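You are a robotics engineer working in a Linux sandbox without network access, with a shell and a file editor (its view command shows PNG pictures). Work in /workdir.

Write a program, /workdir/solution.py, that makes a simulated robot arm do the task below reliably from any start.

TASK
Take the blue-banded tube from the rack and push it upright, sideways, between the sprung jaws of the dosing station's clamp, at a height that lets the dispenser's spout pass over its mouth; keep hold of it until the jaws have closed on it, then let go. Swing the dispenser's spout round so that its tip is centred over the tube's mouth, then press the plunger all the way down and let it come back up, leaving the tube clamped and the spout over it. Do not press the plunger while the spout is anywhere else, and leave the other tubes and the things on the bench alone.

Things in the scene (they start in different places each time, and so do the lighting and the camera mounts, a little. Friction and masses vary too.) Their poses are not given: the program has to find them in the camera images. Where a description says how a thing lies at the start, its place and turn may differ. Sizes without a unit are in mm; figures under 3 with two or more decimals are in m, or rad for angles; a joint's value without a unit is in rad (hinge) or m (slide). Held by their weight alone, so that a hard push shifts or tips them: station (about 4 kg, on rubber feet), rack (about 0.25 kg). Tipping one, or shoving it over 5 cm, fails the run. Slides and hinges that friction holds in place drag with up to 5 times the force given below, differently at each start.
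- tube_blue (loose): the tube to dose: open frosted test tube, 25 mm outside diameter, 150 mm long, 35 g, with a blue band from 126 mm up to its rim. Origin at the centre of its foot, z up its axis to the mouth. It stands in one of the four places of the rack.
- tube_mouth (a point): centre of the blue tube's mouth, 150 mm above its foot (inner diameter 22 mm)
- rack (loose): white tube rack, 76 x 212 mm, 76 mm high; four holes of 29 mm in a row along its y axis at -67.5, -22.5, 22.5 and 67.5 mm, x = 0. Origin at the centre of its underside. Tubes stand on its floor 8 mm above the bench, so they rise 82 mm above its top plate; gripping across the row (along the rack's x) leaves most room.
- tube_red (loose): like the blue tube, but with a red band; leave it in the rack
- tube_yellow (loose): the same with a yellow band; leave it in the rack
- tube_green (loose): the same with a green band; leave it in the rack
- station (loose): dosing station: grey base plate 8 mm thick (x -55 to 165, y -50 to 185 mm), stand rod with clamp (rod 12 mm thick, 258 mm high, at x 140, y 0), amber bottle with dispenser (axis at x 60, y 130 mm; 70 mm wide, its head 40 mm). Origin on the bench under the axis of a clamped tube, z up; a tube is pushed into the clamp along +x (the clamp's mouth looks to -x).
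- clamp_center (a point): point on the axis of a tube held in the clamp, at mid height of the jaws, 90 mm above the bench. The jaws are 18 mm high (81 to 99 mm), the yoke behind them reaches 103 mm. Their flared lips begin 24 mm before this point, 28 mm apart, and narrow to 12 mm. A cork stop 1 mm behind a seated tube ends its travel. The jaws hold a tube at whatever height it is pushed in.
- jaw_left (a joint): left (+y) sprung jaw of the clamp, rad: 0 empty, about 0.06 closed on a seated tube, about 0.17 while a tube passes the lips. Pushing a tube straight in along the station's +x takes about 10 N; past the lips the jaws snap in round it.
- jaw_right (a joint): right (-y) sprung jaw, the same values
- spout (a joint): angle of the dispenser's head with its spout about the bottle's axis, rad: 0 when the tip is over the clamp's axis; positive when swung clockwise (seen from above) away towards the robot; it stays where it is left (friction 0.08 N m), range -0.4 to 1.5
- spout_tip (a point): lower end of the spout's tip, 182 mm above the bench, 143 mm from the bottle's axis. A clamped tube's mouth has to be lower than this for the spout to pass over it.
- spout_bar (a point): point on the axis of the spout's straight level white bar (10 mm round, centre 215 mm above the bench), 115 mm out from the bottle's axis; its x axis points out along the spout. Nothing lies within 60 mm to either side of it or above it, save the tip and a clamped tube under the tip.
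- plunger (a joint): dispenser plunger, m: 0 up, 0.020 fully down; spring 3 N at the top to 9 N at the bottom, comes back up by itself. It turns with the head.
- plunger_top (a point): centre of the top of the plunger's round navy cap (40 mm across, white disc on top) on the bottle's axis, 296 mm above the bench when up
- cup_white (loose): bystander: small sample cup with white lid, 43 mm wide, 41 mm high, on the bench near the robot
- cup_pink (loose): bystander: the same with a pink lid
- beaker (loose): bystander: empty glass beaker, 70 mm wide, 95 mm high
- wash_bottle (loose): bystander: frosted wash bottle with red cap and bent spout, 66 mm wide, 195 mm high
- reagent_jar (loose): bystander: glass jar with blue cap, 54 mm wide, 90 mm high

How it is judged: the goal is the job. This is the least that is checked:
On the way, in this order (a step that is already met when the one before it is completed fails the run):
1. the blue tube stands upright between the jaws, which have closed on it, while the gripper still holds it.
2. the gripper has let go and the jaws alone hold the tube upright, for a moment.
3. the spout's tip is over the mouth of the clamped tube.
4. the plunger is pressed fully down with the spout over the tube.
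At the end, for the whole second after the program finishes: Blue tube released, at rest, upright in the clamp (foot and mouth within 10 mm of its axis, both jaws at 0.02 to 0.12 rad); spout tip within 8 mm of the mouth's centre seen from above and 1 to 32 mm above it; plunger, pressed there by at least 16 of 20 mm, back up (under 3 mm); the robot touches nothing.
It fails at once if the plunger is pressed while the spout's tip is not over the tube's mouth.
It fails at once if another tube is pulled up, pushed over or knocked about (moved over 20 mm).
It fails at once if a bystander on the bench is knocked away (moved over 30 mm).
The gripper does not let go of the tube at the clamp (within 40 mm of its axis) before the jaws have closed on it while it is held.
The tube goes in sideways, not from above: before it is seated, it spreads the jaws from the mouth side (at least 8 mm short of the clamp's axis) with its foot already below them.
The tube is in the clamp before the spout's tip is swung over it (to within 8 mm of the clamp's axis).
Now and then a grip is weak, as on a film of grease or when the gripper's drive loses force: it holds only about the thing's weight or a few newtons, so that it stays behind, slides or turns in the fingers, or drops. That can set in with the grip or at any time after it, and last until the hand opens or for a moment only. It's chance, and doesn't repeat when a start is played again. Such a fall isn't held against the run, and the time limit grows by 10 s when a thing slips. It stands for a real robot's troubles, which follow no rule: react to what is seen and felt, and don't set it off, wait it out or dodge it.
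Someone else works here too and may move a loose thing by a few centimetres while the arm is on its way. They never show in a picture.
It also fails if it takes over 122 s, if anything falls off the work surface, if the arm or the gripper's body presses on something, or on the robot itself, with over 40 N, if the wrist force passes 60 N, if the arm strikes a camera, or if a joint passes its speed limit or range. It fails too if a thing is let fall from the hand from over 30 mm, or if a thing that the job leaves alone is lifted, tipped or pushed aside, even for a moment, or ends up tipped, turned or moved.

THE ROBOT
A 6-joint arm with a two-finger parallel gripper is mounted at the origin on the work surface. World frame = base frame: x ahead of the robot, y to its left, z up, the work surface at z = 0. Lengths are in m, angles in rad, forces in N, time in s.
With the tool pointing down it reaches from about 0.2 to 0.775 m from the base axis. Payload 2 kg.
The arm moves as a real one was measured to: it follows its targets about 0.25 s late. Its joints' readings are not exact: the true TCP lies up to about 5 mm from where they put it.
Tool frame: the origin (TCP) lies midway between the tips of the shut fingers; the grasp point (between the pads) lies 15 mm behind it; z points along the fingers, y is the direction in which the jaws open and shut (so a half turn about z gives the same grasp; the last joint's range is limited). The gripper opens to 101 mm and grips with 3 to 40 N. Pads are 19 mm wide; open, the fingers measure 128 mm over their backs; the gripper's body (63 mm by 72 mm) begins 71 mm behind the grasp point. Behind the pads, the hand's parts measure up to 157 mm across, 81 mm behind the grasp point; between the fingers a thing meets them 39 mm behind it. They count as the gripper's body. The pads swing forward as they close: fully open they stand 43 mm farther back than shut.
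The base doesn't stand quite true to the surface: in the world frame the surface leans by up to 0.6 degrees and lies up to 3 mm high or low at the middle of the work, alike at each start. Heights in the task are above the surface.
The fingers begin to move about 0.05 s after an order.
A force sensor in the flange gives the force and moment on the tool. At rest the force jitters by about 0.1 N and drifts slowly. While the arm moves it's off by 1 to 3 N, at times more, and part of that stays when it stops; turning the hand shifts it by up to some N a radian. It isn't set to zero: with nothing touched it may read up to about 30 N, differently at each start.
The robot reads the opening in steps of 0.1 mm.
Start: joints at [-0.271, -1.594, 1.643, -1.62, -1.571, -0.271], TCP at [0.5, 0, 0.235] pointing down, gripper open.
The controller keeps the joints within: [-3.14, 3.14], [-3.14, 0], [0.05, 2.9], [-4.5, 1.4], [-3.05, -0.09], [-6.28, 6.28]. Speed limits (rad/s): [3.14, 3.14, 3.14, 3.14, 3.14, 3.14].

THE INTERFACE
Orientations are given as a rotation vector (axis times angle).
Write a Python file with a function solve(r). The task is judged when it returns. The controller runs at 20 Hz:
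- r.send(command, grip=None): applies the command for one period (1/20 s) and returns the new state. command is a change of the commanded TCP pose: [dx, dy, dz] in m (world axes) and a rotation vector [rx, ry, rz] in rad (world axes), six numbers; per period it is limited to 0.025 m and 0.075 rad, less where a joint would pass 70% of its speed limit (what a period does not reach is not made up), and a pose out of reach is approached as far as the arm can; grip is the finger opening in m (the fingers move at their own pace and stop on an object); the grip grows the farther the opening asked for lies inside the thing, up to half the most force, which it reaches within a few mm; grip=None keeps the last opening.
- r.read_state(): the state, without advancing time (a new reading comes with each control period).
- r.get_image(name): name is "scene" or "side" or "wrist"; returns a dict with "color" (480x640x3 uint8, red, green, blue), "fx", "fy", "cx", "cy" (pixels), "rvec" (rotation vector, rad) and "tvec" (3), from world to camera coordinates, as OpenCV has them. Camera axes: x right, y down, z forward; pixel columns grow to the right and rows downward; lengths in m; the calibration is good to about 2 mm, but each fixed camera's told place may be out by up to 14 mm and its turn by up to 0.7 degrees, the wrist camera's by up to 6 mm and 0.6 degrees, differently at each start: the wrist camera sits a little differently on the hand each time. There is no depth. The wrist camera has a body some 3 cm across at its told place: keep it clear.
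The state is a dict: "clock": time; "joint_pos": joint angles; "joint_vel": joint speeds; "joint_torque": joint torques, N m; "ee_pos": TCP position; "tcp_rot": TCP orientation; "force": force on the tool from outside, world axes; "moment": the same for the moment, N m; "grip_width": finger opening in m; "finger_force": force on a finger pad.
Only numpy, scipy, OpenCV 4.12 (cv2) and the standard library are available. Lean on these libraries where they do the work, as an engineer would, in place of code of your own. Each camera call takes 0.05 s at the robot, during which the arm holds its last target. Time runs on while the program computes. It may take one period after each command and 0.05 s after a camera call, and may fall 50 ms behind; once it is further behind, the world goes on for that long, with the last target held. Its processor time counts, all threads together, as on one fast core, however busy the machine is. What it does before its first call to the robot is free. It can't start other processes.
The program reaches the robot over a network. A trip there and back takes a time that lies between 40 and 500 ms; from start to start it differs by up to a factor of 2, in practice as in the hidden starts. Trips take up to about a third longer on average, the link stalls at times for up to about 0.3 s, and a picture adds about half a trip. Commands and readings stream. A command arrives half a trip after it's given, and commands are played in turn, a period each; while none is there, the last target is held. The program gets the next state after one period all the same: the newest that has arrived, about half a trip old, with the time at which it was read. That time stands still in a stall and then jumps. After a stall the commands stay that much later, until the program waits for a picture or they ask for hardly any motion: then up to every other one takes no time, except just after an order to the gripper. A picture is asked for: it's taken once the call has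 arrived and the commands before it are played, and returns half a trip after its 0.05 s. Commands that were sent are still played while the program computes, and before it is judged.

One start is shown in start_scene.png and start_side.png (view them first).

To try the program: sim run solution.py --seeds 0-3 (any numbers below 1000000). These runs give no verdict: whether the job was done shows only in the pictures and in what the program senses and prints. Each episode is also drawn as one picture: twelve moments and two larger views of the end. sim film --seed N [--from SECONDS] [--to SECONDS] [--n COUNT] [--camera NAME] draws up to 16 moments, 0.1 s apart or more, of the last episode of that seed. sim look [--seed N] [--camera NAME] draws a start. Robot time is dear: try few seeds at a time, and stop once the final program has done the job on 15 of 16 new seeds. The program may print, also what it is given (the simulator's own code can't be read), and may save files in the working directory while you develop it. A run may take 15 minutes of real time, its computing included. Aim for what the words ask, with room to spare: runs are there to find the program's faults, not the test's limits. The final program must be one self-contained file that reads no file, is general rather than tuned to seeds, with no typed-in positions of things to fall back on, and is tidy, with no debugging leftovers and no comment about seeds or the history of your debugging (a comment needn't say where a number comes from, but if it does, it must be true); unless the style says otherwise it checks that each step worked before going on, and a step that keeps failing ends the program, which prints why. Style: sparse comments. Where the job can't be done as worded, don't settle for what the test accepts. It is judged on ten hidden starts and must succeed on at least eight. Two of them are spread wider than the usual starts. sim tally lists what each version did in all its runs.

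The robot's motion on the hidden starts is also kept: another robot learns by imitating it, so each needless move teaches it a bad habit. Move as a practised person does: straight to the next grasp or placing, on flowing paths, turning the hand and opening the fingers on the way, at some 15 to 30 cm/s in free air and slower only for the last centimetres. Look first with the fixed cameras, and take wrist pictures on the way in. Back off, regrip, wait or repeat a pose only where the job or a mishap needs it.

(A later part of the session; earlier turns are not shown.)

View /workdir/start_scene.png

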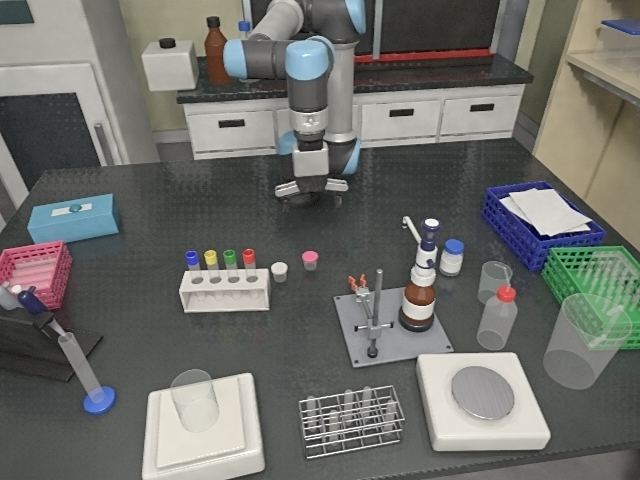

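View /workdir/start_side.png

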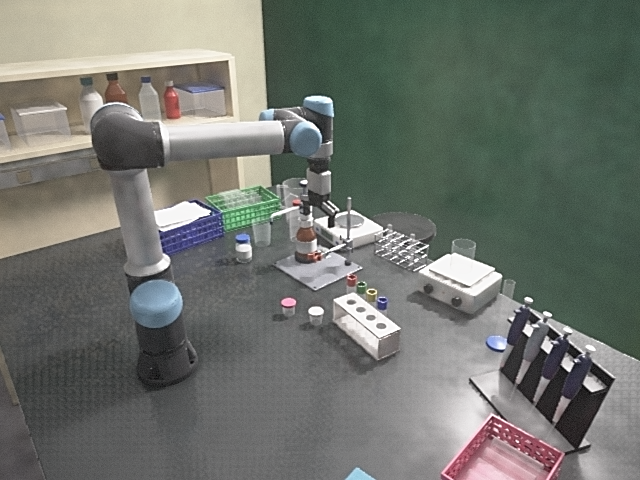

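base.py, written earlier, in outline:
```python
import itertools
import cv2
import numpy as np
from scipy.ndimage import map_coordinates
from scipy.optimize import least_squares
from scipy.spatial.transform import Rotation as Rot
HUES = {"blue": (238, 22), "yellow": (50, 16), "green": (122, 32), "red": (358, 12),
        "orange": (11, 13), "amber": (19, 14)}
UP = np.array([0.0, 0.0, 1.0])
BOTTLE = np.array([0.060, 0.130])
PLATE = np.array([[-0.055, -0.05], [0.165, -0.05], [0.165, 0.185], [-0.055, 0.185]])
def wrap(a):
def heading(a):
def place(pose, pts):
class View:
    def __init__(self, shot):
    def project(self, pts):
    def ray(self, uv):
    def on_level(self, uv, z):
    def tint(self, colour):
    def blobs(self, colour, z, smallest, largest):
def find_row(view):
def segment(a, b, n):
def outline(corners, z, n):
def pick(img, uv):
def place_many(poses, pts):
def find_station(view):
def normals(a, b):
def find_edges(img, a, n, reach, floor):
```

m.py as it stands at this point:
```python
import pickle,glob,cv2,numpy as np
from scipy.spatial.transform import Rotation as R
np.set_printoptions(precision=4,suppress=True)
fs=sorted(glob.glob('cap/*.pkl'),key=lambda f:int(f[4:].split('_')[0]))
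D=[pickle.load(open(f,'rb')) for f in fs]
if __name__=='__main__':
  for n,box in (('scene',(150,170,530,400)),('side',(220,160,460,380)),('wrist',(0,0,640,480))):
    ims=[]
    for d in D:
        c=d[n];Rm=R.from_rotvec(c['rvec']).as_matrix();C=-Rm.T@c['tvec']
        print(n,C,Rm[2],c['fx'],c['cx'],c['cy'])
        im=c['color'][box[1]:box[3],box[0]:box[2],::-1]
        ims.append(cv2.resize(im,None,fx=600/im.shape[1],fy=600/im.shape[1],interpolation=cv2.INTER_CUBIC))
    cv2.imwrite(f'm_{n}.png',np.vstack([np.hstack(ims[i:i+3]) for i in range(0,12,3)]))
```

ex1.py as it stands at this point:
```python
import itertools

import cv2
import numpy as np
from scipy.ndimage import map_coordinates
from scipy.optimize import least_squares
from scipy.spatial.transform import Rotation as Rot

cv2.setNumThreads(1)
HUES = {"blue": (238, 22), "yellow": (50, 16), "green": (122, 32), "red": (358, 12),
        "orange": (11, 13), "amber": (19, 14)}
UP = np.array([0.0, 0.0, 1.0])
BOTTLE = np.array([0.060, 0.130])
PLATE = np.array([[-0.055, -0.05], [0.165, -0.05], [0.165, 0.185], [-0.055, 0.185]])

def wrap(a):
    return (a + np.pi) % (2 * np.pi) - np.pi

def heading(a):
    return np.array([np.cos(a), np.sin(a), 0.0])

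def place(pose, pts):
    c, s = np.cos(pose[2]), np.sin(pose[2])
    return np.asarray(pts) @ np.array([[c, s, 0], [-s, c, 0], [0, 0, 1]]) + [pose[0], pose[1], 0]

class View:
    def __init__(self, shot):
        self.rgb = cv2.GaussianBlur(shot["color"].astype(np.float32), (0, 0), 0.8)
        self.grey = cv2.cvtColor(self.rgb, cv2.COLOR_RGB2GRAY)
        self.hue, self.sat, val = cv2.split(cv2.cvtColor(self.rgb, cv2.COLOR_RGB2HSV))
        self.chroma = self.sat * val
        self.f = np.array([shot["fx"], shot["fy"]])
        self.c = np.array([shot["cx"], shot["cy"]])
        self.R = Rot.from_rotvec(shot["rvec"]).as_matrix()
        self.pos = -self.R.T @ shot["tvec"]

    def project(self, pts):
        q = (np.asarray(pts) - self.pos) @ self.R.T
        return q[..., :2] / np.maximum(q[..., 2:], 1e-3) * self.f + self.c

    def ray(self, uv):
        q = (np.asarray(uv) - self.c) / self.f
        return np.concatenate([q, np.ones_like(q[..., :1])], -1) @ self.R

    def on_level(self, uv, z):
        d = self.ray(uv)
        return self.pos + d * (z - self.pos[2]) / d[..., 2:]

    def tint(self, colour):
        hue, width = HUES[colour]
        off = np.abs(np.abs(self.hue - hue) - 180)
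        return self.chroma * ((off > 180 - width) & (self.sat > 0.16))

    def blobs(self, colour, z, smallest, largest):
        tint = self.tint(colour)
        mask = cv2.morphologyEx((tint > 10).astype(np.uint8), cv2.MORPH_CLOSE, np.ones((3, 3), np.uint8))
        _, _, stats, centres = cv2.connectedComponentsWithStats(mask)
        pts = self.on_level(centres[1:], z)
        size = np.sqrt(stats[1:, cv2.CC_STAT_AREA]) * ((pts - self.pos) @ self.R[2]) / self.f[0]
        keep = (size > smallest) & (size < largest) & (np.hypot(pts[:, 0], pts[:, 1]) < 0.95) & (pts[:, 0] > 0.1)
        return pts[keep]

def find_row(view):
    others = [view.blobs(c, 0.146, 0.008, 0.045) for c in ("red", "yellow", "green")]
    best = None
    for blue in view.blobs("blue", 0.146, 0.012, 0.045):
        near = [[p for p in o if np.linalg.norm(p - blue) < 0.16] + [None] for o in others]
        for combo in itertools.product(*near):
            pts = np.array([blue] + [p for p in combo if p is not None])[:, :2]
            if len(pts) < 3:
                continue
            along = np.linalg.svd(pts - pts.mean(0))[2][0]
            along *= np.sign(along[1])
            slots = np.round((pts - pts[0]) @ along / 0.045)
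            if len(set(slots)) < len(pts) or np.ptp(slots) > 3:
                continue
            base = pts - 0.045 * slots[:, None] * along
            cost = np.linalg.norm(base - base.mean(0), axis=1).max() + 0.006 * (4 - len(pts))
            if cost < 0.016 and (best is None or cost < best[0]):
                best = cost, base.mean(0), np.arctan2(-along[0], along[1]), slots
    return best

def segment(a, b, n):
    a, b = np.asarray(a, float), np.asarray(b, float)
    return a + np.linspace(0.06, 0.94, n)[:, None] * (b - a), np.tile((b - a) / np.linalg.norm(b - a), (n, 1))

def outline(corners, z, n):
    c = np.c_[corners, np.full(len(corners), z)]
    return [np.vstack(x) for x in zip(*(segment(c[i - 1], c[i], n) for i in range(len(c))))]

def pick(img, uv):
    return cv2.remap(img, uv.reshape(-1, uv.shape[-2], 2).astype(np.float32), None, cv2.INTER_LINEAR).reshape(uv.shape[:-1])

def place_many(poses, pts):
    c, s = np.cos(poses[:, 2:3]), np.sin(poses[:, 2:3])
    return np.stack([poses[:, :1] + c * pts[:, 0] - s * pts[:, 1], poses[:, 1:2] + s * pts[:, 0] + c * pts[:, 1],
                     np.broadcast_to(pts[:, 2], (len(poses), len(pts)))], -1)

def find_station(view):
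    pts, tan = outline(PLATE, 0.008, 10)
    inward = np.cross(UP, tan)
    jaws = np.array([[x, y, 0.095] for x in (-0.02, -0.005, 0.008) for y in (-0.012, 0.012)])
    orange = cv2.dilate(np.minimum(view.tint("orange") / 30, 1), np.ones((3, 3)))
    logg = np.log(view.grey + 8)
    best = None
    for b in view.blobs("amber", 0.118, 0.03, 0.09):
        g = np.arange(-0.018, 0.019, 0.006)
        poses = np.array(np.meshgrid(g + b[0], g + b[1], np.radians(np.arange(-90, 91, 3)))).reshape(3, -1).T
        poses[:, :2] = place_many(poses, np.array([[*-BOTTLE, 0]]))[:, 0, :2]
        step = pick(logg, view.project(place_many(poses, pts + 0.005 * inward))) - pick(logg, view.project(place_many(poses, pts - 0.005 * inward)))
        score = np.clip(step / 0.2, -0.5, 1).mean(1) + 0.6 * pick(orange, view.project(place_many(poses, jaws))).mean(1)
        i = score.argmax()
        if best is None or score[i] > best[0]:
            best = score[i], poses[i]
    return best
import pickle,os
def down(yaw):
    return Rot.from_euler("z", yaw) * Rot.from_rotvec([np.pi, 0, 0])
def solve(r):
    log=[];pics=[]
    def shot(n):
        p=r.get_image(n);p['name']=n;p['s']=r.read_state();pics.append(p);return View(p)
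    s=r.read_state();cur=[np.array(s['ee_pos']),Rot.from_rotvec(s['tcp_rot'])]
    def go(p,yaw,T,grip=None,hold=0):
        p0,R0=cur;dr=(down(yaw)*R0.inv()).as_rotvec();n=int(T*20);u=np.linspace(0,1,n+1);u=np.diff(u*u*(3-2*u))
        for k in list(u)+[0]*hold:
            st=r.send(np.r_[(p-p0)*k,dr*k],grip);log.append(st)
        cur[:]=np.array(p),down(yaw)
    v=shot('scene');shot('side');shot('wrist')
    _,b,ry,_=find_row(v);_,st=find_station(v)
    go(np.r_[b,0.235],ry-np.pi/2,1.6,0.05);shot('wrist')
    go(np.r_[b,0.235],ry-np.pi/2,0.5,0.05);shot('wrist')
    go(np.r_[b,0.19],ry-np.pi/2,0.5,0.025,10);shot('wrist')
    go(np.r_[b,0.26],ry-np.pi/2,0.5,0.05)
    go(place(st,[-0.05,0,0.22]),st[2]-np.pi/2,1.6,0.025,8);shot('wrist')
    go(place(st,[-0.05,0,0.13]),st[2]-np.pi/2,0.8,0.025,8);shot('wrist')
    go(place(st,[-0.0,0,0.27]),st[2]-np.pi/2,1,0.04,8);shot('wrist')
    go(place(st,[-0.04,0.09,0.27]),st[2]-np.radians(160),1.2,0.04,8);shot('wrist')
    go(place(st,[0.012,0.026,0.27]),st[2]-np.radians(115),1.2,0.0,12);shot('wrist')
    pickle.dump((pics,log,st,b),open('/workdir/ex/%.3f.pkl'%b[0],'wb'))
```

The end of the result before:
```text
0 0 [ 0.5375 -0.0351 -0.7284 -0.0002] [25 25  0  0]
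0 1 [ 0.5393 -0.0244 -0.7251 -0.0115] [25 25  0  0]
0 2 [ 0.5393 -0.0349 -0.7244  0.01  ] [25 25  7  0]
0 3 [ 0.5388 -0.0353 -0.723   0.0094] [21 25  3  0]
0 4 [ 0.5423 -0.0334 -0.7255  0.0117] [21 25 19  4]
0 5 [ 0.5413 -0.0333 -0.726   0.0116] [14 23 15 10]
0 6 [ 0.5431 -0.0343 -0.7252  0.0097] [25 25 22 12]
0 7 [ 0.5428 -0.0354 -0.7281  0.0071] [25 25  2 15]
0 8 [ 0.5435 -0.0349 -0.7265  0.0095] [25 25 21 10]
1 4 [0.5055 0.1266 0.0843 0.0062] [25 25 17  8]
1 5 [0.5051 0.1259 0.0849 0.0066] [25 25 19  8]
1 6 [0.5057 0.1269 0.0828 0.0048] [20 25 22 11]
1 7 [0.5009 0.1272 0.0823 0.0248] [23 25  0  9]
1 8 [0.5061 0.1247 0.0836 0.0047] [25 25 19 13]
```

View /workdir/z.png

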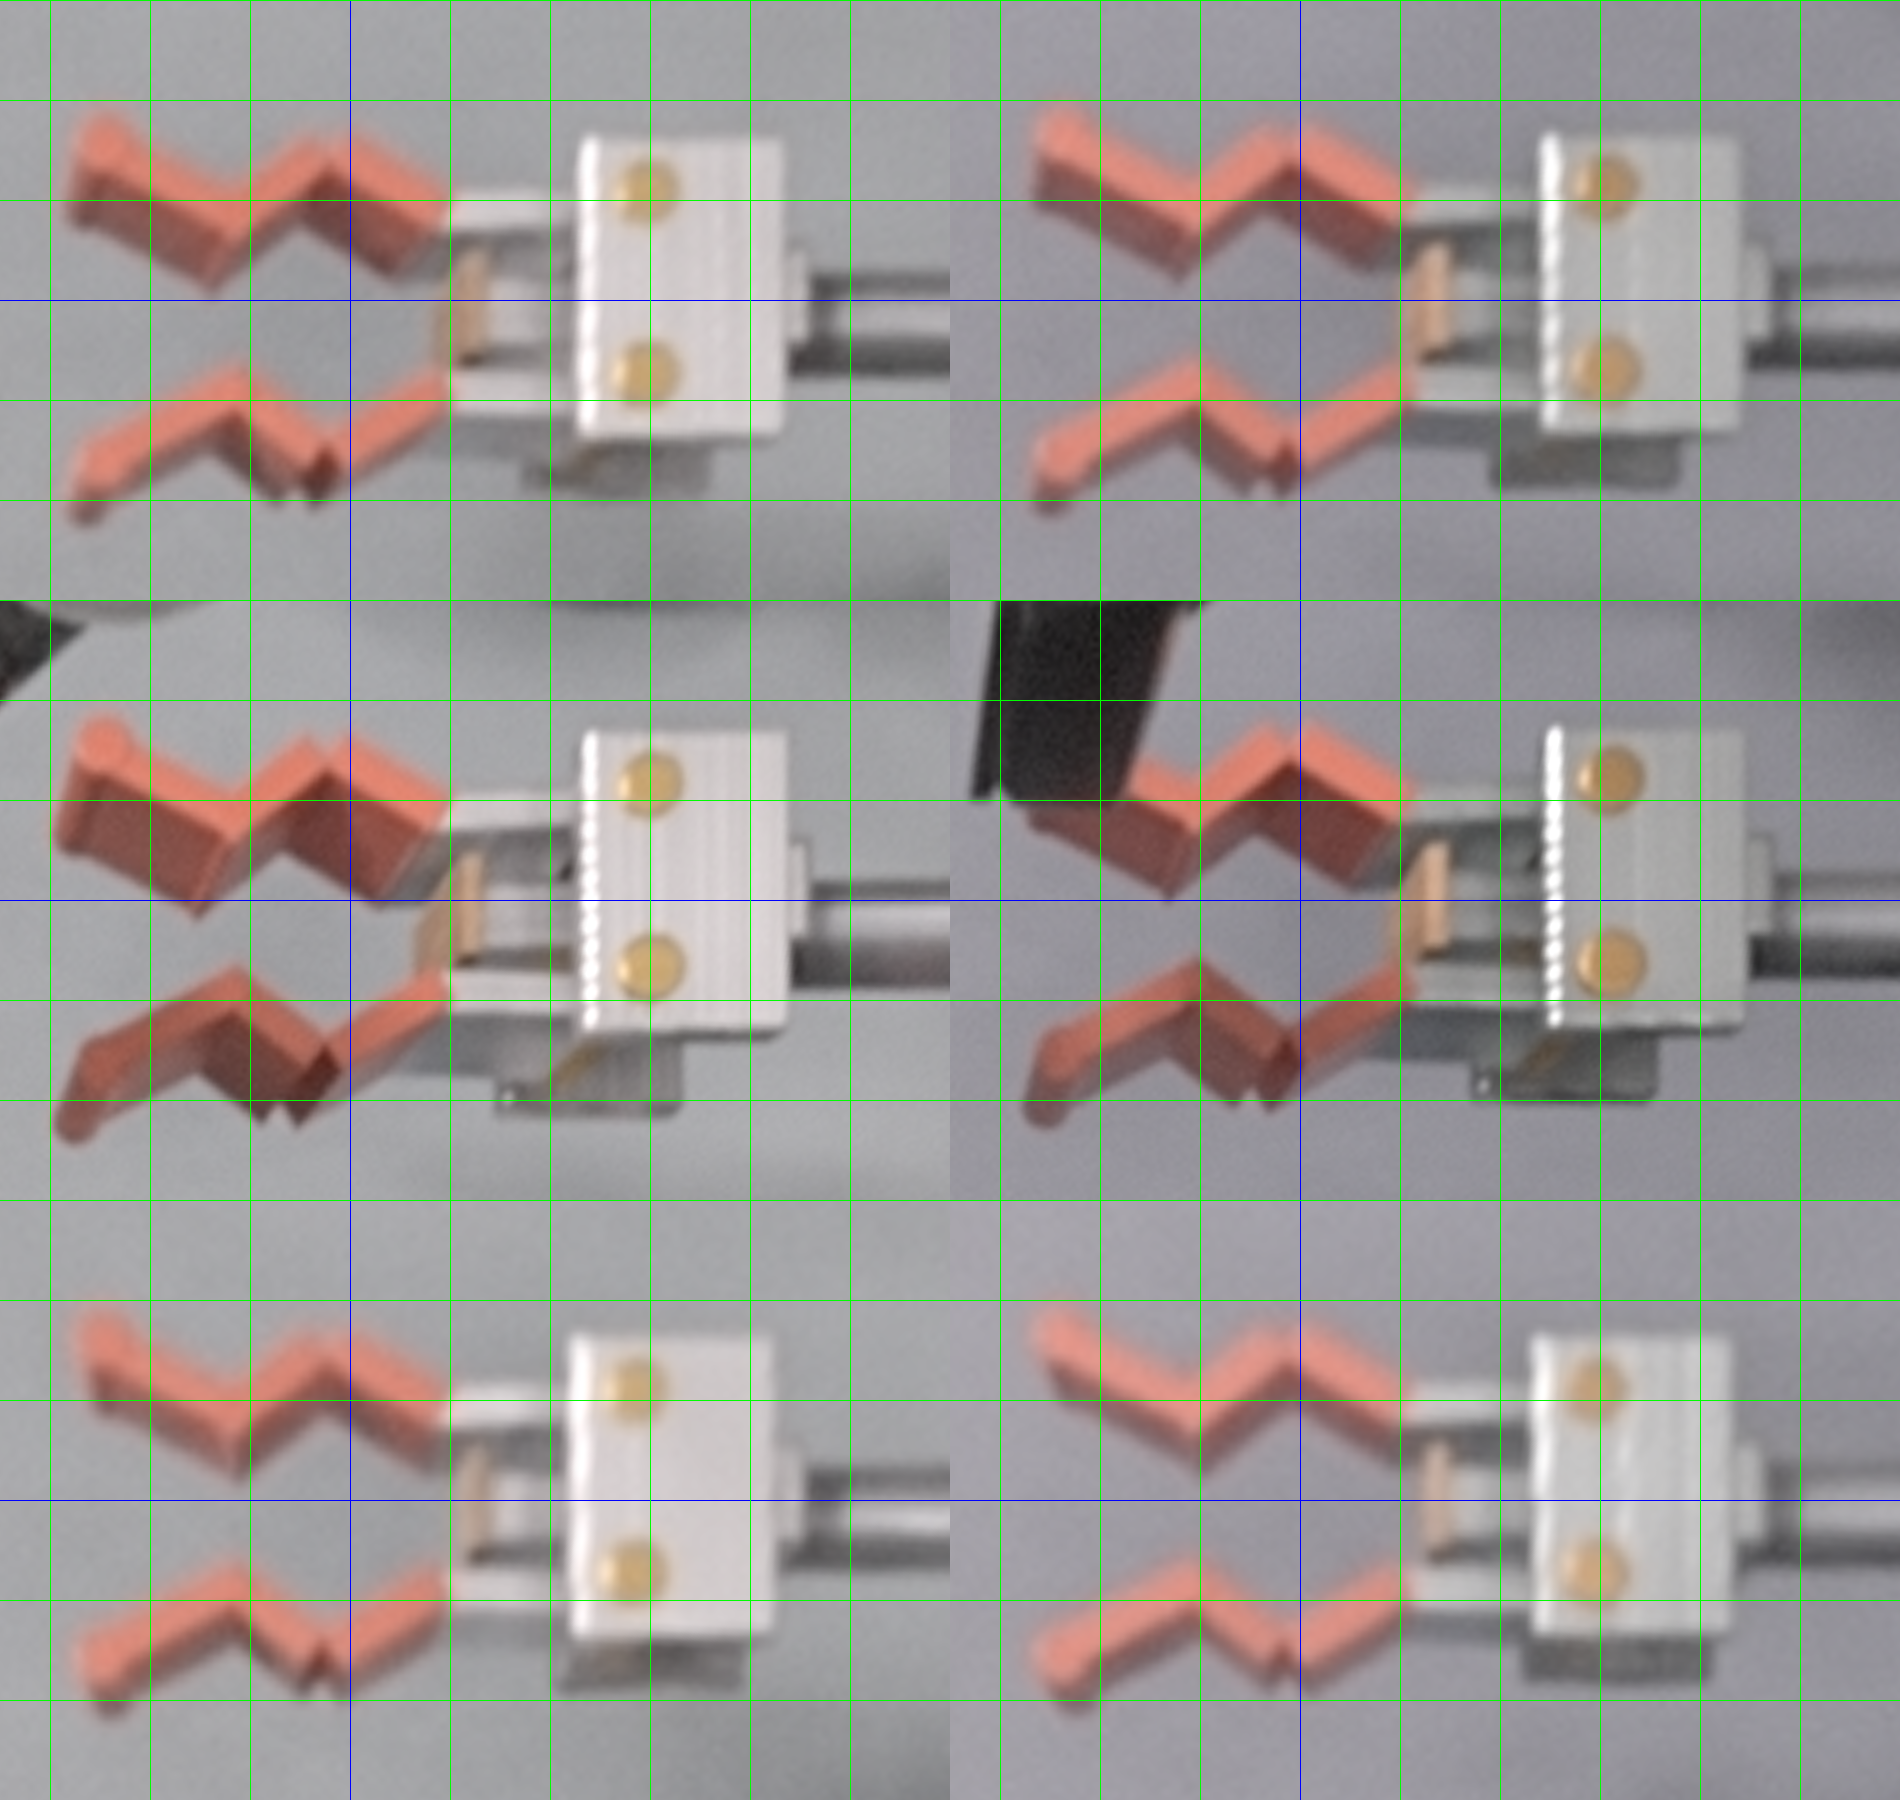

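```bash
cd /workdir; cat > t6.py <<'E'
import pickle,glob,cv2,numpy as np
from base import *
from m import D
np.set_printoptions(precision=2,suppress=True,linewidth=150)
CP=np.array([0.0846,-0.0116,-0.1739]);CR=Rot.from_rotvec([-0.2963,-0.2988,1.5496])
def back(w,g): 
    L=g[7];s0=g[8]
    return L*(np.sqrt(1-s0*s0)-np.sqrt(1-(s0+w/2/L)**2))
def hand(w,g):
    h=w/2;z=-back(w,g) if w<0.09 else -g[9]
    S=[]
    for m in (1,-1):
        segs=[([g[0],h+.004,z],[g[0],h+.011,z],6),([g[0]-.002,h+g[1],z-.002],[g[0]-.002,h+g[2],z-.022],10),([-.008,h+g[10],z],[.008,h+g[10],z],6),
              ([g[3],g[5]+.0003,g[4]-.002],[g[3],g[6],g[4]-.010],8)]
        for a,b,n in segs:
            a=np.array(a)*[1,m,1];b=np.array(b)*[1,m,1]
            S.append(segment(a,b,n) if m<0 else segment(b,a,n))
    S.append(segment([g[3],.007,g[4]],[g[3],-.007,g[4]],10))
    return np.vstack([s[0] for s in S]),np.vstack([s[1] for s in S])
def proj(v,e,P):
    q=(CR*Rot.from_rotvec(e[3:])).inv().apply(P-CP-e[:3]);return q[:,:2]/q[:,2:]*v.f+v.c
g=np.array([.0095,.012,.0135,.036,-.122,.0175,.020,.055,.06,.043,0])
sets=[[(View(d['wrist']),0.1008)] for d in D]
for f,k in zip(sorted(glob.glob('ex/*.pkl')),(0,2)):
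    pics=pickle.load(open(f,'rb'))[0]
    sets[k]=[(View(p),p['s']['grip_width']) for p in pics if p['name']=='wrist' and p['s']['grip_width']>.01]
for S in sets:
    for v,w in S: v.lg=np.log(v.grey+8)
def parts(S,e,g):
    o=[]
    for v,w in S:
        P,T=hand(w,g);o.append((v.lg,.06,proj(v,e,P),proj(v,e,P+1e-3*T)))
    return o
sig=[.003]*3+[.005]*3
E=[]
for S in sets:
    v,w=S[0];P,T=hand(w,g);best=None
    for e in itertools.product(np.arange(-6,6.1,1)*1e-3,np.arange(-6,6.1,1)*1e-3,np.arange(-6,6.1,2)*1e-3):
        e=np.r_[e,0,0,0];a=proj(v,e,P);n=normals(a,proj(v,e,P+1e-3*T))
        s=np.clip(np.nan_to_num(pick(v.lg,a+3*n)-pick(v.lg,a-3*n))/.4,-.3,1).mean()
        if best is None or s>best[0]:best=s,e
    e,ok=fit_edges(lambda e:parts(S,e,g),best[1],sig,[6,4,3],np.zeros(6));E.append(e);print(round(best[0],2),best[1][:3]*1e3,e*1e3,ok.mean())
gs=[1e-5,.003,.003,.005,.01,.004,.004,.003,.05,1e-5,.0005]
x=np.r_[g,np.concatenate(E)]
x,ok=fit_edges(lambda x:sum([parts(S,x[11+6*i:17+6*i],x[:11]) for i,S in enumerate(sets)],[]),x,gs+sig*len(sets),[5,4,3,3],np.r_[g,np.zeros(6*len(sets))])
g=x[:11];E=x[11:].reshape(-1,6);print(g*1e3,ok.mean());print(E*1e3,E.mean(0)*1e3,E.std(0)*1e3,[back(w,g) for w in (.025,.04,.05,.1)])
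ims=[]
for S,e in zip(sets,E):
  for v,w in S[:1]+S[2:4]:
    im=cv2.resize((255*(v.rgb[240:,:,::-1]/255)**.5).astype(np.uint8),None,fx=1.5,fy=1.5)
    for u in proj(v,e,hand(w,g)[0]):cv2.circle(im,(int(u[0]*1.5+.75),int((u[1]-240)*1.5+.75)),1,(0,255,0),-1)
    ims.append(im)
cv2.imwrite('z.png',np.vstack([np.hstack(ims[i:i+2]) for i in range(0,12,2)]))
E
python3 t6.py
```

View /workdir/z.png

```text
0.17 [ 6. -5. -6.] [ 5.41 -4.67 -6.39 13.2   6.82  9.96] 0.23392857142857143
0.16 [-5. -5.  6.] [-4.67 -4.82  5.48 -1.59 -2.25  0.95] 0.2714285714285714
0.15 [ 3. -5. -4.] [  1.33  -4.19  -1.88  -1.6  -10.68   2.11] 0.19107142857142856
0.2 [ 2.  4. -4.] [ 1.99  3.71 -4.06  1.6   1.61  1.57] 0.37142857142857144
0.11 [ 0.  5. -4.] [ 0.08  5.07 -2.84 -1.77  1.86 -0.71] 0.24285714285714285
0.14 [-2.  6.  6.] [-1.28  4.96  4.53 -0.77  1.43 -0.15] 0.15714285714285714
0.22 [ 1.  0. -6.] [ 0.53 -0.3  -5.48  0.42  3.67 -0.1 ] 0.2714285714285714
0.2 [ 3. -6. -4.] [ 2.88 -5.75 -3.84  0.08 -0.28  2.57] 0.3142857142857143
0.3 [ 2.  6. -4.] [ 2.67  5.53 -4.96  0.53  1.43  2.95] 0.4857142857142857
0.16 [-2.  5. -2.] [-1.5   4.77 -2.03 -0.61  1.01 -1.39] 0.15714285714285714
0.17 [ 2. -6. -2.] [ 1.5  -5.39 -2.09  2.6  -2.04  0.36] 0.22857142857142856
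0.25 [ 4. -5. -6.] [ 3.34 -5.03 -6.05  4.14 -1.43  0.3 ] 0.3142857142857143
[   9.5    12.18   12.18   35.89 -120.66   17.52   20.52   55.31   53.38   43.     -0.01] 0.26868131868131867
[[ 6.41 -4.69 -5.32  6.92  8.27 15.86]
 [-5.26 -4.29  7.45 -2.36 -1.78  3.68]
 [ 0.65 -5.24  0.29 -3.01 -2.19  1.08]
 [ 1.59  3.5  -2.13 -1.2   1.03 -0.27]
 [-0.41  4.92 -1.26  1.42 -0.58 -1.97]
 [-1.87  4.69  4.9   0.42  2.49  0.49]
 [-0.2   0.47 -2.88  0.06  1.57  0.29]
 [ 2.17 -6.14 -1.64 -2.07  0.91  0.18]
 [ 2.1   5.16 -3.02 -0.7   0.93 -2.24]
 [-1.57  4.99 -0.34 -1.62 -2.12 -0.04]
 [ 1.98 -5.35 -1.01 -0.24 -0.33  1.9 ]
 [ 3.48 -4.31 -4.59  1.   -2.94  3.07]] [ 0.76 -0.52 -0.8  -0.12  0.44  1.83] [2.83 4.65 3.52 2.49 2.87 4.55] [np.float64(0.0021235924174306323), np.float64(0.004908488530756542), np.float64(0.007504417738186578), np.float64(0.03925714155570188)]
```

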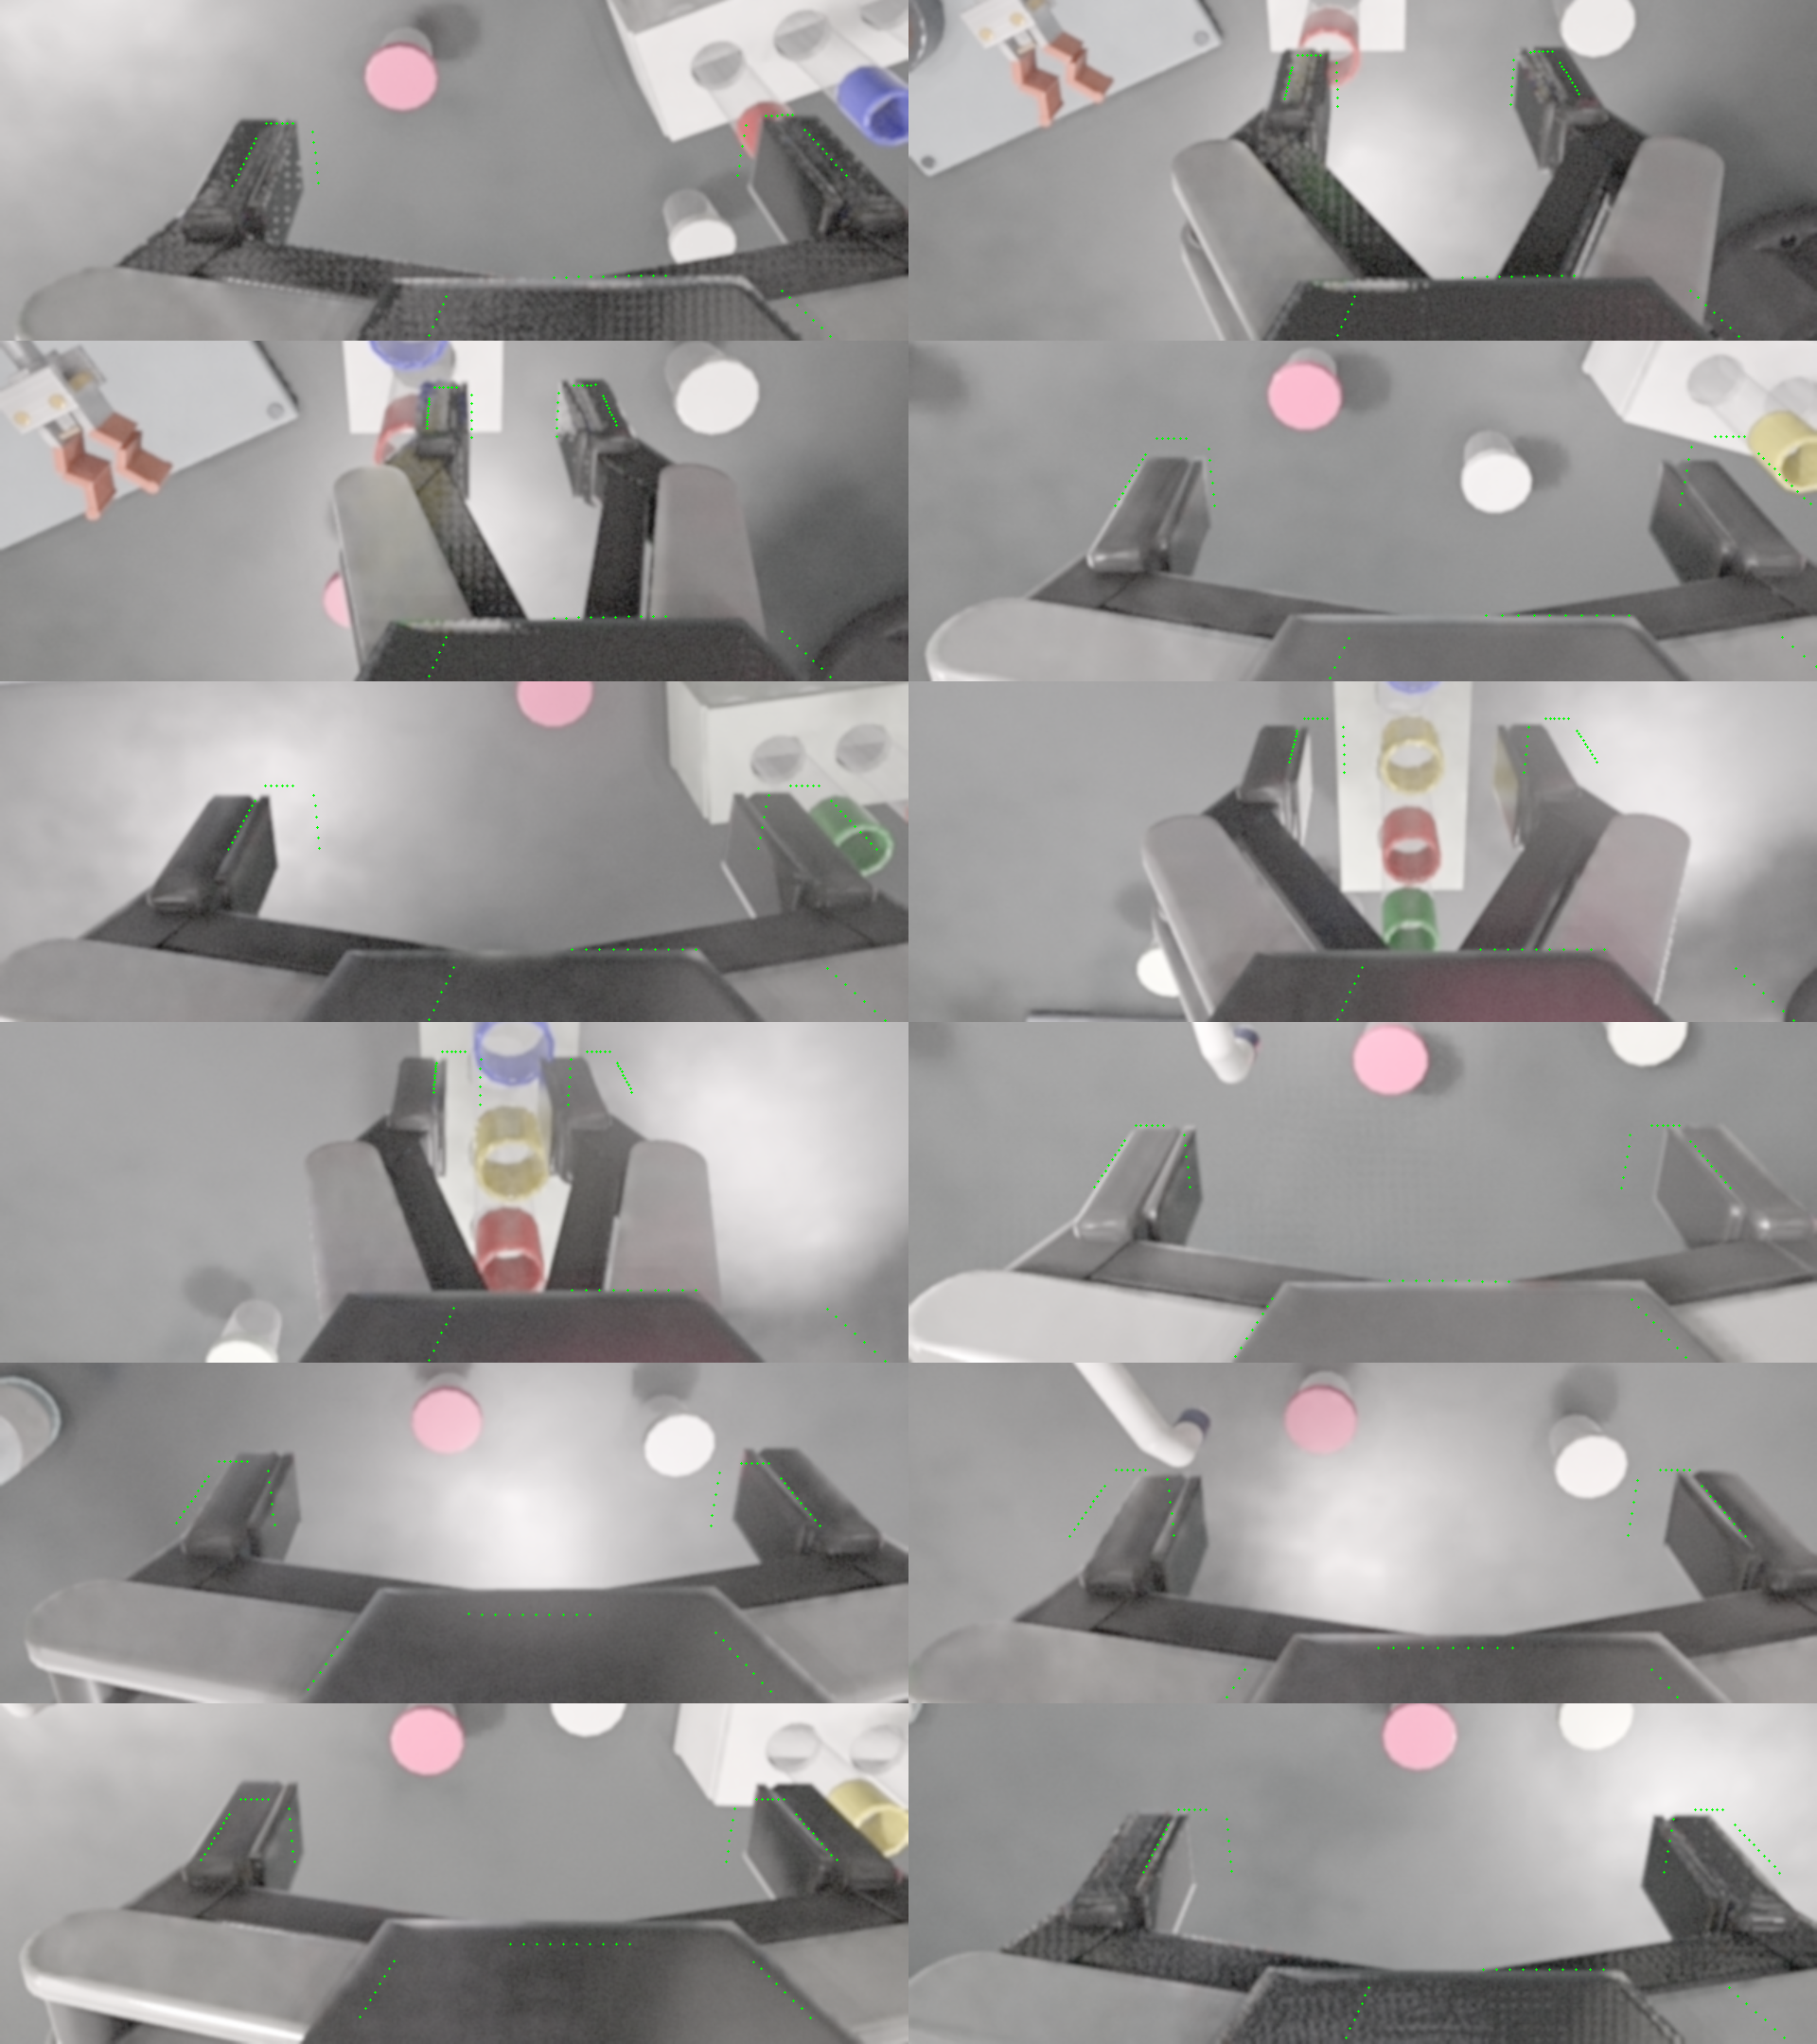

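```bash
cd /workdir; mkdir -p ex2; python3 - <<'E'
s=open('ex1.py').read()
i=s.index("    v=shot('scene')")
s=s[:i]+"""    v=shot('scene');shot('side')
    _,b,ry,_=find_row(v);_,st=find_station(v)
    go(np.r_[b,0.235],ry-np.pi/2,1.6,0.05,3);shot('wrist')
    pickle.dump((pics,log,st,b),open('/workdir/ex2/%.4f.pkl'%b[0],'wb'))
"""
open('ex2.py','w').write(s)
E
sim run ex2.py --seeds 12-23 | grep -v -e peaks -e drawn; python3 - <<'E'
import pickle,glob,cv2,numpy as np
ims=[pickle.load(open(f,'rb'))[0][-1]['color'][...,::-1] for f in sorted(glob.glob('/workdir/ex2/*.pkl'))]
cv2.imwrite('/workdir/z.png',np.vstack([np.hstack(ims[i:i+3]) for i in range(0,12,3)]))
E
```

View /workdir/z.png

```text
seed 12: ran (4.83 s)
seed 13: ran (4.23 s, 0.06 s of it while the program computed)
seed 14: ran (4.91 s)
seed 15: ran (4.78 s)
seed 16: ran (4.41 s, 0.05 s of it while the program computed)
seed 17: ran (4.62 s, 0.05 s of it while the program computed)
seed 18: ran (4.63 s)
seed 19: ran (4.43 s, 0.05 s of it while the program computed)
seed 20: ran (4.23 s)
seed 21: ran (4.62 s)
seed 22: ran (4.34 s, 0.05 s of it while the program computed)
seed 23: ran (4.63 s)
12 run
```

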